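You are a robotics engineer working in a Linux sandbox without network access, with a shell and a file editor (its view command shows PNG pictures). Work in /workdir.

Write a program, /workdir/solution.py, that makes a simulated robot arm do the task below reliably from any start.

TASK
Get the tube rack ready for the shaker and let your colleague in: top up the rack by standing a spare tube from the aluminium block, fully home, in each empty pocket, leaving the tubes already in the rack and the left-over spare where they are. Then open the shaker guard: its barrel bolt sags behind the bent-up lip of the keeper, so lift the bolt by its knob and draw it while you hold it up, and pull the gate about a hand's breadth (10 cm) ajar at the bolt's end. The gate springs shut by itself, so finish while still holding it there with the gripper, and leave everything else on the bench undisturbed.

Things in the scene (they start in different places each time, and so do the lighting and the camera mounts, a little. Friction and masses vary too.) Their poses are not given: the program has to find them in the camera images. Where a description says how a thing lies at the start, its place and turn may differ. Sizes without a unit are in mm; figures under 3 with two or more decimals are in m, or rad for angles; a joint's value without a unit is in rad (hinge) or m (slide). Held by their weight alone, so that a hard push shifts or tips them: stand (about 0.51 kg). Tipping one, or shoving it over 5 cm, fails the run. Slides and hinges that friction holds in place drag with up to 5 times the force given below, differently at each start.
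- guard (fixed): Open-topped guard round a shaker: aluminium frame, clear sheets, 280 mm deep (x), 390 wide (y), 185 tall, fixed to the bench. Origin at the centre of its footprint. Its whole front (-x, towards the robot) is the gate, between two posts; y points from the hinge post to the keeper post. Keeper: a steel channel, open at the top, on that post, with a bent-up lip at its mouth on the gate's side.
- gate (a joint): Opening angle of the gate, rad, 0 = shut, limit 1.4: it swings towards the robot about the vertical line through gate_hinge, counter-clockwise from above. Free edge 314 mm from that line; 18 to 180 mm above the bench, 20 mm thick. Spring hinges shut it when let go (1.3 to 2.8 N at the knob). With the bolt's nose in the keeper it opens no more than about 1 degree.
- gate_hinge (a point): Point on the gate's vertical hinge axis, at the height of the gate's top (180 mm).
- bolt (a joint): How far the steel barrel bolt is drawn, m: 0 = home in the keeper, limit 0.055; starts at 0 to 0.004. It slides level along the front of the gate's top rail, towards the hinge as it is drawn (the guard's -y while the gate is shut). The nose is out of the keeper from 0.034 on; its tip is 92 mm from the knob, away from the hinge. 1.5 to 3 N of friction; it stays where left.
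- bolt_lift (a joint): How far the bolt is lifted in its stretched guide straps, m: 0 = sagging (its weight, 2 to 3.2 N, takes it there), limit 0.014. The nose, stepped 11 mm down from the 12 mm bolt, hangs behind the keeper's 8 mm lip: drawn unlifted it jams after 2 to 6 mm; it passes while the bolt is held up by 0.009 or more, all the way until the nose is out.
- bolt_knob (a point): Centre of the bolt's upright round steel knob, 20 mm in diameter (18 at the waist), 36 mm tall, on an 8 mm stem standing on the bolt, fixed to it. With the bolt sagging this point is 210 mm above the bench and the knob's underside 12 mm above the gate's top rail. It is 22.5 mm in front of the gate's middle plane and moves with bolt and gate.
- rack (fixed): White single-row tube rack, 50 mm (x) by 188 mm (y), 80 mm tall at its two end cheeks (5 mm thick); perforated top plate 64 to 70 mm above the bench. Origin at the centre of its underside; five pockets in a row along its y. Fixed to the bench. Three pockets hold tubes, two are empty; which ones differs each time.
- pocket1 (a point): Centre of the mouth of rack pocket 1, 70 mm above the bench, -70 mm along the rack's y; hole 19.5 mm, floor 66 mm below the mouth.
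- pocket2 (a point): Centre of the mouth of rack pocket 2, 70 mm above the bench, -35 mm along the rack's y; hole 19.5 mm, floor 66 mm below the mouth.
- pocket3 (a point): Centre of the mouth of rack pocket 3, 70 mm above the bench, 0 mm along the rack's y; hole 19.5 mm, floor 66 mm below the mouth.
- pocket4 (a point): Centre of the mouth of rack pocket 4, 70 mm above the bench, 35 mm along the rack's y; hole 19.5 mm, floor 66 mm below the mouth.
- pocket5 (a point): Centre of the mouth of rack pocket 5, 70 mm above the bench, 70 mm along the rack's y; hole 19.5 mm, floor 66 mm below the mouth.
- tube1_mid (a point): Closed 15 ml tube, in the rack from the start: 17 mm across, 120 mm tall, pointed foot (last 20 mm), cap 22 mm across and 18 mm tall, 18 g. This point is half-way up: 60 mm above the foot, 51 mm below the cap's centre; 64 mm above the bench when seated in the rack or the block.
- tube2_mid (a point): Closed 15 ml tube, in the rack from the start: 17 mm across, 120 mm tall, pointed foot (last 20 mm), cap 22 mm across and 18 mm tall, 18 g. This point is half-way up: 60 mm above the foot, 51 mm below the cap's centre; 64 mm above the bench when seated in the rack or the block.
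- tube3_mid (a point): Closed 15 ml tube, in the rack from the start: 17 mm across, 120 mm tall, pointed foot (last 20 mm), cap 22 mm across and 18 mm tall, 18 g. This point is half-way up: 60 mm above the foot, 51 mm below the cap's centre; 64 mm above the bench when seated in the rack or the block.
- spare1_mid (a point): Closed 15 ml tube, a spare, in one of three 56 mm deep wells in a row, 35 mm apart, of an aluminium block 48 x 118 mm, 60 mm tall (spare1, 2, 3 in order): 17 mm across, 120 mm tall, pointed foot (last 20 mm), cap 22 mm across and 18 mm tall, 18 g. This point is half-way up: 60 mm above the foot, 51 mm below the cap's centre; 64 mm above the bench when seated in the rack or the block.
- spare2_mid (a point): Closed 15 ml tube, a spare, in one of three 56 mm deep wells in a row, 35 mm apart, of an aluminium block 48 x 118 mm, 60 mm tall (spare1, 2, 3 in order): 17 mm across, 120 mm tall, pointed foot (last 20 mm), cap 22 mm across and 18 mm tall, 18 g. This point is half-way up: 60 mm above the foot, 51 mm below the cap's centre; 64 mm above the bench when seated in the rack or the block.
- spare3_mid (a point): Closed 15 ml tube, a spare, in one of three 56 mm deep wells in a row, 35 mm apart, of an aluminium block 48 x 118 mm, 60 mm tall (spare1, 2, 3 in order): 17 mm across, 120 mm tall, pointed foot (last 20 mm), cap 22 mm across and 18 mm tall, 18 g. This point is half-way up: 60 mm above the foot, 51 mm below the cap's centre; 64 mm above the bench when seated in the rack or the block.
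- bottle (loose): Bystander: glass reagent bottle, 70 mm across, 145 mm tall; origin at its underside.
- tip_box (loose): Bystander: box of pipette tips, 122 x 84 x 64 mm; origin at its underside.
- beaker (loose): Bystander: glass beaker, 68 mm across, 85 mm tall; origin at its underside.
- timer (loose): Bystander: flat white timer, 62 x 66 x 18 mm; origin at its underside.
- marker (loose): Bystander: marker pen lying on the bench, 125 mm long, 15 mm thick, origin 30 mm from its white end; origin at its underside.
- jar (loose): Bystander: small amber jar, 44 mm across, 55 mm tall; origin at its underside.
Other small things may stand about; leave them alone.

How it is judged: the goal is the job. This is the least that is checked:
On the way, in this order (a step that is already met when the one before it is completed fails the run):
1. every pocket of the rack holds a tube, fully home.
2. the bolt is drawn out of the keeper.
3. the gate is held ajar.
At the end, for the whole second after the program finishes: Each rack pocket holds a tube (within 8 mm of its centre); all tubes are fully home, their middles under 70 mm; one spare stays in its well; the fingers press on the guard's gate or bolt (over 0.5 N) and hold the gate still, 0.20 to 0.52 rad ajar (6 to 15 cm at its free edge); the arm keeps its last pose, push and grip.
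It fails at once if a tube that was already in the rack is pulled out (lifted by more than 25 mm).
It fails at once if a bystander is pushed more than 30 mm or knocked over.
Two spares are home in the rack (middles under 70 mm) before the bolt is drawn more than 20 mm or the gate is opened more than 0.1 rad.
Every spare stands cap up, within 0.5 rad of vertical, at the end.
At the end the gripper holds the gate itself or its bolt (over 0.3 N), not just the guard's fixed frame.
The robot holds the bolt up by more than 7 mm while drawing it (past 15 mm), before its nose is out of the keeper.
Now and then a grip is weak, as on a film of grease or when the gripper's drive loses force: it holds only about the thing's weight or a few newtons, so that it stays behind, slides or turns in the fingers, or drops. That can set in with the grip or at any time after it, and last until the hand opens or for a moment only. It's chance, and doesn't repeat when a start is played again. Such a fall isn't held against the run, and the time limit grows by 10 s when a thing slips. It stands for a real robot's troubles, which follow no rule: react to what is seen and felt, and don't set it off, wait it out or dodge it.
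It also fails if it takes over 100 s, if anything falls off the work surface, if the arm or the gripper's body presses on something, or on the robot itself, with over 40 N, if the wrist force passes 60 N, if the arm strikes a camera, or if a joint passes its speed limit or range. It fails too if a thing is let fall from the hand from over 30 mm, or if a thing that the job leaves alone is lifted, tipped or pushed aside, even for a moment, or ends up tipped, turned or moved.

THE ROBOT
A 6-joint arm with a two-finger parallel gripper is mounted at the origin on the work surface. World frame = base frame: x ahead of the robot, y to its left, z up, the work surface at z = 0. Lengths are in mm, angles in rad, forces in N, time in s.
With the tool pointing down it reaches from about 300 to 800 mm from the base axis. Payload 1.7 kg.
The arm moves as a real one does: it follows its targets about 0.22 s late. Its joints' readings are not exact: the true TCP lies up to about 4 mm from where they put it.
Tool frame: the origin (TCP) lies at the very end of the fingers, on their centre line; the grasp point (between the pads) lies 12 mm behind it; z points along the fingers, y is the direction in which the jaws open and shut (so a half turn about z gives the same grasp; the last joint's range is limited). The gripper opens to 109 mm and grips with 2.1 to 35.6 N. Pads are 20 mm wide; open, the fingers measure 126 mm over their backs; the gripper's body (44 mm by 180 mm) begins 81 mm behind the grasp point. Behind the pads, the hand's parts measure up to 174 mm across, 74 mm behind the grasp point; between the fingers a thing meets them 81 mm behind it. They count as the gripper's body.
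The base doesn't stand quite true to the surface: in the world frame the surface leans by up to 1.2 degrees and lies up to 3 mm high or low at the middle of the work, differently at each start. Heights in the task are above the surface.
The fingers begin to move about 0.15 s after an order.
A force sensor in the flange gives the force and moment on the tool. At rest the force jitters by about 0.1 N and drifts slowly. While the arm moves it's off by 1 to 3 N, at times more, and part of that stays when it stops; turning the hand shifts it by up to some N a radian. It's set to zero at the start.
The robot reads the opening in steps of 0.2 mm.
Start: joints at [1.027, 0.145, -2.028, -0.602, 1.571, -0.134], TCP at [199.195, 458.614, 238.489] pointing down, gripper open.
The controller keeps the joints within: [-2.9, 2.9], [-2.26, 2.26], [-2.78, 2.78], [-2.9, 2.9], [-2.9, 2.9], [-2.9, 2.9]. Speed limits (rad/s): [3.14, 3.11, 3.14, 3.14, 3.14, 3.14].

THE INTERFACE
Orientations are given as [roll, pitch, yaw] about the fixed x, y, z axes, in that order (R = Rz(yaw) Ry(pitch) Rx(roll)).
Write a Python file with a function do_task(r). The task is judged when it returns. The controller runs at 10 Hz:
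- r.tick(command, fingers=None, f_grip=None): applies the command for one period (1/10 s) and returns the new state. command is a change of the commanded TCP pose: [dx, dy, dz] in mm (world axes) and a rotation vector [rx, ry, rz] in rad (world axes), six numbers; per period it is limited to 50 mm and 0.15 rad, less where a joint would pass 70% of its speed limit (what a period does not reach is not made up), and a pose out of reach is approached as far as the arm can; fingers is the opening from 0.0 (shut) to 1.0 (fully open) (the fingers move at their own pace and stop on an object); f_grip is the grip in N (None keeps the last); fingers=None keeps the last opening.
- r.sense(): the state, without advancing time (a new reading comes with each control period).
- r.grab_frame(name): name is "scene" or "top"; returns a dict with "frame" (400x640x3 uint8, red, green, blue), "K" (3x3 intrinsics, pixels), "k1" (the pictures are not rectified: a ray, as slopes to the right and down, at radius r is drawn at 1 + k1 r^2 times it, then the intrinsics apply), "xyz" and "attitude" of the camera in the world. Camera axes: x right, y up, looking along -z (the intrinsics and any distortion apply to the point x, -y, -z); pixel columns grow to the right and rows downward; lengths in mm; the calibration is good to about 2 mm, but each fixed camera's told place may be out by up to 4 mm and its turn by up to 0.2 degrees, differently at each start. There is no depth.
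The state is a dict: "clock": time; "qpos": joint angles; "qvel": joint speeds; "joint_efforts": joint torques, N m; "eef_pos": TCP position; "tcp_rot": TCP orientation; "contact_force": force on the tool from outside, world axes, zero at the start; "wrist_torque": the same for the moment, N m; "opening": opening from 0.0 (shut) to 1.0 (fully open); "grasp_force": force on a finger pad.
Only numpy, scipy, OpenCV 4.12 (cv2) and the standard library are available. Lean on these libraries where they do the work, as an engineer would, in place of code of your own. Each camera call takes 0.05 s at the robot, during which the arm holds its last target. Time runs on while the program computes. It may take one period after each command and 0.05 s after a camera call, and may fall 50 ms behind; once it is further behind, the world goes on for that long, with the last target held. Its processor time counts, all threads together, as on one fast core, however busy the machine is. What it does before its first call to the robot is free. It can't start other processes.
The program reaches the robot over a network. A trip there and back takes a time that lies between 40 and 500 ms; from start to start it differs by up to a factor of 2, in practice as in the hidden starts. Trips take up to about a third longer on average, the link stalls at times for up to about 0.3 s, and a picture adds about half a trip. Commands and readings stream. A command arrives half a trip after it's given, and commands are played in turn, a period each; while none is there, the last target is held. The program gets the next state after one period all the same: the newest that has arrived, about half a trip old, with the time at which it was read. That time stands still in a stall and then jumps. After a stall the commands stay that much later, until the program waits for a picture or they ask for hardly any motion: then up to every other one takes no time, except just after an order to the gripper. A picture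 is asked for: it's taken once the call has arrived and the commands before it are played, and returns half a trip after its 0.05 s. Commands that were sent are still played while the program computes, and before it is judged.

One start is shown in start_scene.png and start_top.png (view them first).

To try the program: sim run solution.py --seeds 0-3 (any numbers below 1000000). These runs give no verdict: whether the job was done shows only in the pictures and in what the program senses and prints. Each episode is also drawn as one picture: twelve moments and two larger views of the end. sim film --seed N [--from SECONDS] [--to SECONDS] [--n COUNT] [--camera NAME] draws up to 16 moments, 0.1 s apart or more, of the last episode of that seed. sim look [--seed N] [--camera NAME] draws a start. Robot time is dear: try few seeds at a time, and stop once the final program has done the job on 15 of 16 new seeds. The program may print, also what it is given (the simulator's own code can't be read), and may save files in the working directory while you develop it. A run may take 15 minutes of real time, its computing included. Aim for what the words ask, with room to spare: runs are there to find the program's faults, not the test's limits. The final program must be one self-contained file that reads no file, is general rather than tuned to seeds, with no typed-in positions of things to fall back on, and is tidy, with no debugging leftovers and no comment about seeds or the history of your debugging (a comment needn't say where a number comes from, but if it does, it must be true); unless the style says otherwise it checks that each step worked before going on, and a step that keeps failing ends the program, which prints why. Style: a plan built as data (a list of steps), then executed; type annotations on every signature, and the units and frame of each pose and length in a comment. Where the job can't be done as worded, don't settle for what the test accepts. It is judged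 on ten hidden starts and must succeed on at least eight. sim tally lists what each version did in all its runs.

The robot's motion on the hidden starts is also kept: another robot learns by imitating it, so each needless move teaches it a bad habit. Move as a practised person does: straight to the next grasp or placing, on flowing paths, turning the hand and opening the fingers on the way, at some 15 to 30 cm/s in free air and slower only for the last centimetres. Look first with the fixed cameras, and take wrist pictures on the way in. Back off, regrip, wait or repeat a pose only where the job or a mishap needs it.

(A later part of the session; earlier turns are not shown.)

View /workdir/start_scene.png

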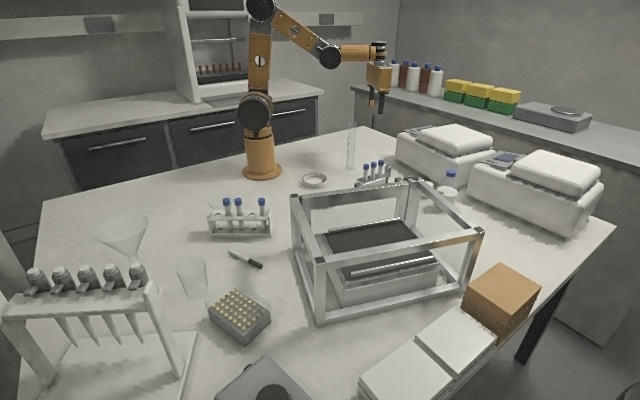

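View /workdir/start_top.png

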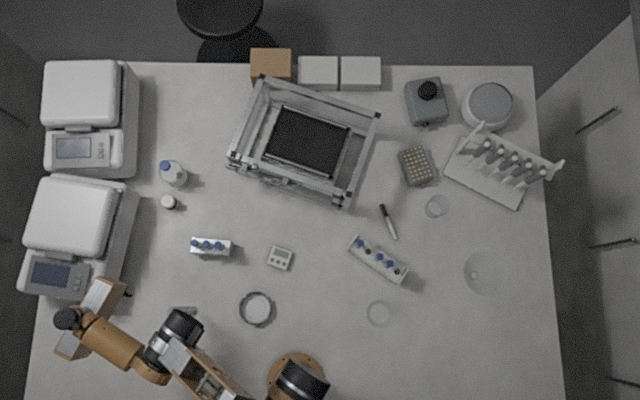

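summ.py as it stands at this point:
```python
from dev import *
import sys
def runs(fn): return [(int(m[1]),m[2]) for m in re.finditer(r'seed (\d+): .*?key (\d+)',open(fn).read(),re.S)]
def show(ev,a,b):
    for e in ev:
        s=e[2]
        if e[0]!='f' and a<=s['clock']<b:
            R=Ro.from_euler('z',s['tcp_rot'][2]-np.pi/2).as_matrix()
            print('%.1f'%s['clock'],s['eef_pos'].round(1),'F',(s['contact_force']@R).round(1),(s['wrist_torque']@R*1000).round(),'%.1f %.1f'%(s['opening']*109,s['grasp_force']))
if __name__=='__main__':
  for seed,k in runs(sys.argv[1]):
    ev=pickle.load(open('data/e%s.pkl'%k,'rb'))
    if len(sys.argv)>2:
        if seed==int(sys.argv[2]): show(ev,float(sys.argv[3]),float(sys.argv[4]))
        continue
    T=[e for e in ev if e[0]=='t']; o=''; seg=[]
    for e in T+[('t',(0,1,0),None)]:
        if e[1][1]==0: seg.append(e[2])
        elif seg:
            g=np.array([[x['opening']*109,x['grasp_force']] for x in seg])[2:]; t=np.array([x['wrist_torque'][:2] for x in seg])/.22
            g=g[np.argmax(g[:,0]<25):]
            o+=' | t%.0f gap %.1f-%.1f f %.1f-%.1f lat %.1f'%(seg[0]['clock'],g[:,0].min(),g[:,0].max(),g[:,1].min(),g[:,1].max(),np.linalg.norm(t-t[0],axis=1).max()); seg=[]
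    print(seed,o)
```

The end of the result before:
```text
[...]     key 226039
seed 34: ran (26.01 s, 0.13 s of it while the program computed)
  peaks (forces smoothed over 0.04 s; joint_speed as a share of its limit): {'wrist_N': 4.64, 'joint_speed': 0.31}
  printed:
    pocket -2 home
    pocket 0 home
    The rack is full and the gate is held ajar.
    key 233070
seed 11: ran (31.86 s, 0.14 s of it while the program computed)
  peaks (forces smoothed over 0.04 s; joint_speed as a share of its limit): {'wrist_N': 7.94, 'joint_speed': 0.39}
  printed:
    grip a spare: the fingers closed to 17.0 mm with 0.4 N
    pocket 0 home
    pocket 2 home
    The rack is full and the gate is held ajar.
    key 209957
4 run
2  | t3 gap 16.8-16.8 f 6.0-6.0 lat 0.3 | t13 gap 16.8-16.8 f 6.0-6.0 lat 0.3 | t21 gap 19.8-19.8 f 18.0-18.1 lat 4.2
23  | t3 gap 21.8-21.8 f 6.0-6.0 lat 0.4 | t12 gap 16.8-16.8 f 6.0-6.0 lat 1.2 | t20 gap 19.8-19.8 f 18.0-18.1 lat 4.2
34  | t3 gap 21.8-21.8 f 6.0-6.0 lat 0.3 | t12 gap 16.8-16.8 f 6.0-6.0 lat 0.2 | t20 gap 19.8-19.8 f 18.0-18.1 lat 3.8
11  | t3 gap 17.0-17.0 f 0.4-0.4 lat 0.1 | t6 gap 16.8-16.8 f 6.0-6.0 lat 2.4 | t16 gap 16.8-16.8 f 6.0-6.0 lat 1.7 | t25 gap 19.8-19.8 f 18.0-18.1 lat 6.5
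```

```bash
cd /workdir; python3 summ.py r1.log 11 2.8 7.5; sim tally | tail -3
```

```bash
cd /workdir; sim film --seed 34 --from 1 --to 10 --n 16 --camera top; sim run try.py --seeds 40-45 > r2.log; grep -v -e drawn -e printed -e key r2.log; python3 summ.py r2.log; ls -t pics | head -20
```

```text
2.8 [412.3 337.6  94.8] F [ 1.7 -1.   1.3] [25. -2. -8.] 40.0 0.0
2.9 [412.  337.3  83.9] F [ 1.2 -0.1  0.5] [  6.   4. -20.] 40.0 0.0
3.0 [412.  337.1  72.9] F [ 0.9 -0.2  0.7] [15. 10. -7.] 40.0 0.0
3.2 [411.8 336.8  66.9] F [ 0.9 -0.4  0.6] [ 11.  23. -14.] 40.0 0.0
3.2 [411.7 336.6  64.5] F [ 0.4 -0.7 -0. ] [ 8.  8. -9.] 40.0 0.0
3.4 [411.9 336.6  63.7] F [ 0.9 -0.1  0. ] [  2.  13. -10.] 40.0 0.0
3.6 [411.8 336.4  62.8] F [ 1.  -0.7  0.8] [ 21.  11. -10.] 36.6 0.0
4.0 [411.7 336.3  62.4] F [ 1.5 -0.1  1.2] [ 14.  11. -13.] 17.0 0.6
4.1 [411.7 336.3  62.3] F [ 0.9 -0.   0.9] [ 13.   0. -18.] 17.0 0.4
4.2 [411.7 336.3  62.3] F [ 1.1 -0.4  1.1] [13. -1. -4.] 17.0 0.4
4.3 [411.7 336.3  62.2] F [ 1.2 -0.4  1.3] [ 14.  -3. -15.] 17.0 0.4
4.4 [411.7 336.3  62.3] F [ 1.  -0.3  1.3] [ 13.   3. -16.] 17.0 0.4
4.5 [411.7 336.3  62.2] F [1.3 0.  1.2] [  2.   4. -18.] 17.0 0.4
4.6 [411.7 336.3  62.3] F [ 1.1 -0.6  1. ] [ 15.   2. -12.] 17.0 0.4
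4.7 [411.7 336.3  62.3] F [ 1.  -0.1  1. ] [18.  1. -4.] 17.0 0.4
4.8 [411.7 336.3  62.2] F [ 1.5 -0.4  0.9] [ 17. -11.  -3.] 17.0 0.4
4.9 [411.7 336.3  62.3] F [ 1.2 -0.3  1.2] [ 17.   3. -14.] 17.0 0.4
5.0 [411.7 336.3  62.3] F [ 1.3 -0.7  1.2] [10.  8.  2.] 17.0 0.4
5.1 [411.7 336.3  62.3] F [ 1.5 -0.4  1.3] [ 20.   6. -18.] 17.0 0.4
5.2 [411.7 336.3  62.3] F [ 1.4 -0.3  1. ] [17. -1. -2.] 17.0 0.4
5.3 [411.5 336.2  62.1] F [1.3 0.  0.6] [ 21.  17. -13.] 17.5 0.0
5.4 [411.4 336.1  62. ] F [0.8 0.2 1. ] [10. 14. -5.] 26.7 0.0
5.5 [411.4 336.1  62. ] F [ 0.5 -0.2  0.6] [ 4.  4. -9.] 36.9 0.0
5.6 [411.4 336.1  62.1] F [ 0.5 -0.2  0.9] [ 5.  3. -1.] 39.9 0.0
5.7 [411.4 336.1  62. ] F [0.6 0.1 0.7] [13.  4. -2.] 40.0 0.0
5.8 [411.4 336.1  61.9] F [ 0.4 -0.4  1.1] [11. 21.  0.] 40.0 0.0
6.0 [411.  335.9  59.8] F [ 1.  -0.1  0.8] [ 23.   9. -14.] 36.6 0.0
6.2 [411.2 335.9  59.7] F [ 0.9 -0.2  0.9] [ 11.   5. -10.] 16.8 6.0
6.3 [411.2 336.   59.7] F [ 0.4 -0.1  0.9] [ 21.  -3. -13.] 16.8 6.0
6.4 [411.2 336.   59.7] F [0.6 0.1 1.1] [ 12.  15. -13.] 16.8 6.0
6.5 [411.2 336.   59.7] F [0.3 0.2 0.8] [10.  7. -3.] 16.8 6.0
6.6 [411.  335.8  62.1] F [ 0.8  0.6 -0.6] [  11. -120.   -1.] 16.8 6.0
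6.7 [411.5 336.2  72.3] F [ 1.1  0.6 -0.6] [ 5. -9. -6.] 16.8 6.0
6.8 [412.  336.5  89.3] F [ 0.7 -0.2 -1.5] [ -9.   5. -14.] 16.8 6.0
7.0 [412.5 336.8 113.6] F [ 1.4 -0.6 -0.5] [ 0. -8.  6.] 16.8 6.0
7.0 [412.7 336.9 134. ] F [1.3 0.1 0. ] [  7.   1. -13.] 16.8 6.0
7.2 [412.  334.5 159.9] F [1.1 0.6 0.4] [41.  2. -2.] 16.8 6.0
7.2 [411.3 329.9 172.9] F [ 1.2  0.3 -0.3] [ 44.  -2. -15.] 16.8 6.0
7.3 [411.8 317.7 193.5] F [0.7 0.  0. ] [ 47. -11.  -9.] 16.8 6.0
7.4 [411.7 300.4 205.5] F [0.4 0.4 0.7] [25.  4. -9.] 16.8 6.0
version 8, ex4.py: 6 runs, on seeds 1-6; peak wrist force 36 N, highest fall 3 mm, largest shift of a thing to be left alone 0 mm
version 9, try.py: 4 runs, on seeds 2,11,23,34; peak wrist force 8 N, highest fall 2 mm, largest shift of a thing to be left alone 1 mm
The program as it stands hasn't run.
```

```text
picture: /workdir/pics/part_0_34.png
seed 40: ran (25.63 s, 0.15 s of it while the program computed)
  peaks (forces smoothed over 0.04 s; joint_speed as a share of its limit): {'wrist_N': 4.4, 'joint_speed': 0.4}
    pocket -2 home
    pocket 1 home
    The rack is full and the gate is held ajar.
seed 41: ran (28.32 s, 0.14 s of it while the program computed)
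  peaks (forces smoothed over 0.04 s; joint_speed as a share of its limit): {'wrist_N': 4.67, 'joint_speed': 0.35}
    pocket -2 home
    pocket 2 home
    The rack is full and the gate is held ajar.
seed 42: ran (27.72 s, 0.13 s of it while the program computed)
  peaks (forces smoothed over 0.04 s; joint_speed as a share of its limit): {'wrist_N': 6.51, 'joint_speed': 0.32}
    pocket -2 home
    pocket 0 home
    The rack is full and the gate is held ajar.
seed 43: ran (27.54 s, 0.16 s of it while the program computed)
  peaks (forces smoothed over 0.04 s; joint_speed as a share of its limit): {'wrist_N': 3.92, 'joint_speed': 0.38}
    pocket -2 home
    pocket 1 home
    The rack is full and the gate is held ajar.
seed 44: ran (28.46 s, 0.14 s of it while the program computed)
  peaks (forces smoothed over 0.04 s; joint_speed as a share of its limit): {'wrist_N': 5.45, 'joint_speed': 0.36}
    pocket 1 home
    pocket 2 home
    The rack is full and the gate is held ajar.
seed 45: ran (28.56 s, 0.14 s of it while the program computed)
  peaks (forces smoothed over 0.04 s; joint_speed as a share of its limit): {'wrist_N': 6.16, 'joint_speed': 0.37}
    pocket 0 home
    pocket 1 home
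    The rack is full and the gate is held ajar.
6 run
40  | t3 gap 16.8-16.8 f 6.0-6.0 lat 0.3 | t12 gap 16.8-16.8 f 6.0-6.0 lat 0.3 | t20 gap 19.8-19.8 f 18.0-18.1 lat 3.3
41  | t4 gap 16.8-16.8 f 6.0-6.0 lat 1.5 | t13 gap 16.8-16.8 f 6.0-6.0 lat 0.4 | t22 gap 19.8-19.8 f 18.0-18.0 lat 3.0
42  | t3 gap 16.8-16.8 f 6.0-6.0 lat 1.4 | t13 gap 16.8-16.8 f 6.0-6.0 lat 0.4 | t22 gap 19.8-19.8 f 18.0-18.1 lat 5.0
43  | t3 gap 17.0-17.0 f 1.3-1.4 lat 0.3 | t13 gap 16.8-16.8 f 6.0-6.0 lat 0.4 | t21 gap 19.8-19.8 f 18.0-18.1 lat 2.8
44  | t4 gap 16.8-16.8 f 6.0-6.0 lat 0.3 | t13 gap 16.8-16.8 f 6.0-6.0 lat 0.3 | t22 gap 19.8-19.8 f 18.0-18.1 lat 5.0
45  | t4 gap 17.0-17.0 f 5.9-5.9 lat 0.4 | t13 gap 16.8-16.8 f 3.2-4.3 lat 0.4 | t22 gap 19.8-19.8 f 18.0-18.1 lat 4.7
film_66_45.png
film_66_44.png
film_66_43.png
film_66_42.png
film_66_41.png
film_66_40.png
part_0_34.png
film_60_34.png
film_60_23.png
film_60_11.png
film_60_2.png
film_56_6.png
film_56_5.png
film_56_4.png
film_56_3.png
film_56_2.png
film_56_1.png
film_50_5.png
film_49_2.png
film_48_3.png
```

```bash
cd /workdir; python3 summ.py r2.log 43 3.2 9.6 | awk 'NR<16||NR%4==0';  python3 summ.py r2.log 45 12.8 15
```

View /workdir/pics/part_0_34.png

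```text
3.3 [375.5 220.6  71. ] F [-0.8  0.2  0.3] [ -3. -25. -36.] 40.0 0.0
3.4 [375.5 220.5  69.5] F [-1.   0.2  0.7] [-28. -29. -37.] 40.0 0.0
3.5 [375.5 220.4  68.9] F [-0.4 -0.   0.6] [-17. -15. -20.] 40.0 0.0
3.7 [375.1 220.2  67.8] F [-0.9  0.5 -0.5] [  3. -20. -22.] 38.8 0.0
3.9 [375.  220.   67.5] F [-1.6  0.5  0.7] [ -1.  54. -26.] 16.8 5.9
4.0 [375.  220.   67.5] F [-1.3  0.1  1.1] [ -5.  56. -38.] 16.8 5.9
4.1 [374.9 220.   67.4] F [-1.1  0.7 -0.1] [ -7.  37. -23.] 17.0 1.4
4.2 [374.8 219.9  67.9] F [-0.8  0.5 -0.5] [-13. -10. -44.] 17.0 1.3
4.3 [374.3 219.7  71.4] F [-1.  -0.2 -1.1] [ -8. -11. -33.] 17.0 1.3
4.4 [375.1 220.1  83.4] F [-2.3  1.5 -2. ] [ 15.  52. -47.] 17.0 1.3
4.5 [375.2 220.1  98.3] F [-2.   1.7 -1.3] [  1.  28. -40.] 17.0 1.3
4.6 [376.  220.4 122.3] F [-0.9  1.  -0.8] [ 18. -42. -30.] 17.0 1.3
4.7 [376.6 220.4 146.6] F [-1.6  1.6 -0.5] [ 17. -42. -37.] 17.0 1.3
4.8 [377.  216.4 170.8] F [-1.1  1.7  0.2] [ 19. -15. -39.] 17.0 1.3
4.9 [378.1 207.8 188.3] F [-1.5  2.2 -0.8] [ 19. -27. -47.] 17.0 1.3
5.0 [380.2 192.7 202.2] F [-1.5  1.9 -0.8] [ 31. -26. -39.] 17.0 1.3
5.4 [396.4 100.3 217.1] F [-0.4  1.9  0.3] [-38. -11. -38.] 17.0 1.3
5.8 [410.4  -8.8 217.6] F [-1.2  0.9 -1.2] [ -7. -37. -42.] 17.0 1.3
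6.2 [ 427.3 -116.4  218.7] F [-1.9  0.2 -0.6] [-32.  -4. -37.] 17.0 1.3
6.6 [ 441.  -216.   211.7] F [-1.2  0.5  0.2] [-36. -17. -39.] 17.0 1.3
7.0 [ 447.6 -251.4  159. ] F [-0.5  0.5 -0.1] [-18.   5. -12.] 17.0 1.3
7.4 [ 448.3 -252.6  132.8] F [-0.3  0.   0.7] [-18.  10.  -9.] 17.0 1.3
7.8 [ 448.4 -252.7  108.9] F [-1.1  0.1  0.1] [-16. -23. -36.] 17.0 1.3
8.0 [ 448.4 -252.7   95.2] F [-1.7  0.3  0.1] [  1. -42. -47.] 17.0 1.3
8.8 [ 448.5 -252.8   78.6] F [-1.3  0.2  0.1] [-14. -38. -48.] 34.8 0.0
9.2 [ 448.1 -252.3   81. ] F [-0.2 -0.5 -0.2] [ 13.   9. -16.] 40.0 0.0
12.8 [449.2 294.1  76.1] F [-0.6  1.6  0.7] [ -4.  11. -26.] 40.0 0.0
12.9 [448.4 294.5  71.9] F [-1.3  1.   0.4] [-5.  7. -9.] 40.0 0.0
13.0 [448.1 295.1  70.3] F [-0.6  0.8  0.7] [ -3.  13. -29.] 40.0 0.0
13.1 [448.  295.4  69.9] F [-1.2  0.9  0.8] [  4.  14. -21.] 40.0 0.0
13.4 [447.6 295.5  69. ] F [-1.   1.2  0.6] [  6.  12. -17.] 38.1 0.0
13.6 [447.5 295.5  68.7] F [-0.8  0.9  1.1] [ -9. -12. -22.] 16.8 6.0
13.7 [447.5 295.5  68.7] F [-0.9  0.9  1.3] [-14. -12. -22.] 16.8 6.0
13.8 [447.4 295.4  68.6] F [-1.4  1.   0.6] [ -8.  36. -25.] 16.8 4.3
13.9 [447.4 295.6  68.7] F [-1.5  0.8  0.2] [-1. -2.  3.] 16.8 3.2
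14.0 [446.9 295.5  70.3] F [ 0.2  1.4 -0.2] [-13.  29. -63.] 16.8 3.2
14.1 [447.6 295.9  83.4] F [-0.8  1.6 -1. ] [-25. -19. -49.] 16.8 3.2
14.2 [448.1 296.2  96.5] F [-1.4  1.2 -2.2] [-38. -54. -42.] 16.8 3.2
14.3 [448.7 296.4 118.5] F [-0.9  0.3 -0.1] [-24. -27. -51.] 16.8 3.2
14.4 [448.9 296.5 148.7] F [-1.1  0.7 -0.3] [-22. -57. -13.] 16.8 3.2
14.5 [447.9 294.4 169. ] F [-1.2  2.1 -0.8] [ 18. -45. -50.] 16.8 3.2
14.6 [447.1 286.  188.2] F [-0.4  2.4  0.4] [ 14. -10. -52.] 16.8 3.2
14.7 [448.2 273.5 203.4] F [-0.7  1.6  0.7] [  6. -46. -47.] 16.8 3.2
14.8 [448.2 253.4 213.8] F [0.1 1.9 0.3] [ -7. -14. -54.] 16.8 3.2
14.9 [447.  234.8 216.5] F [1.5 1.9 0.1] [-22.   7. -51.] 16.8 3.2
```

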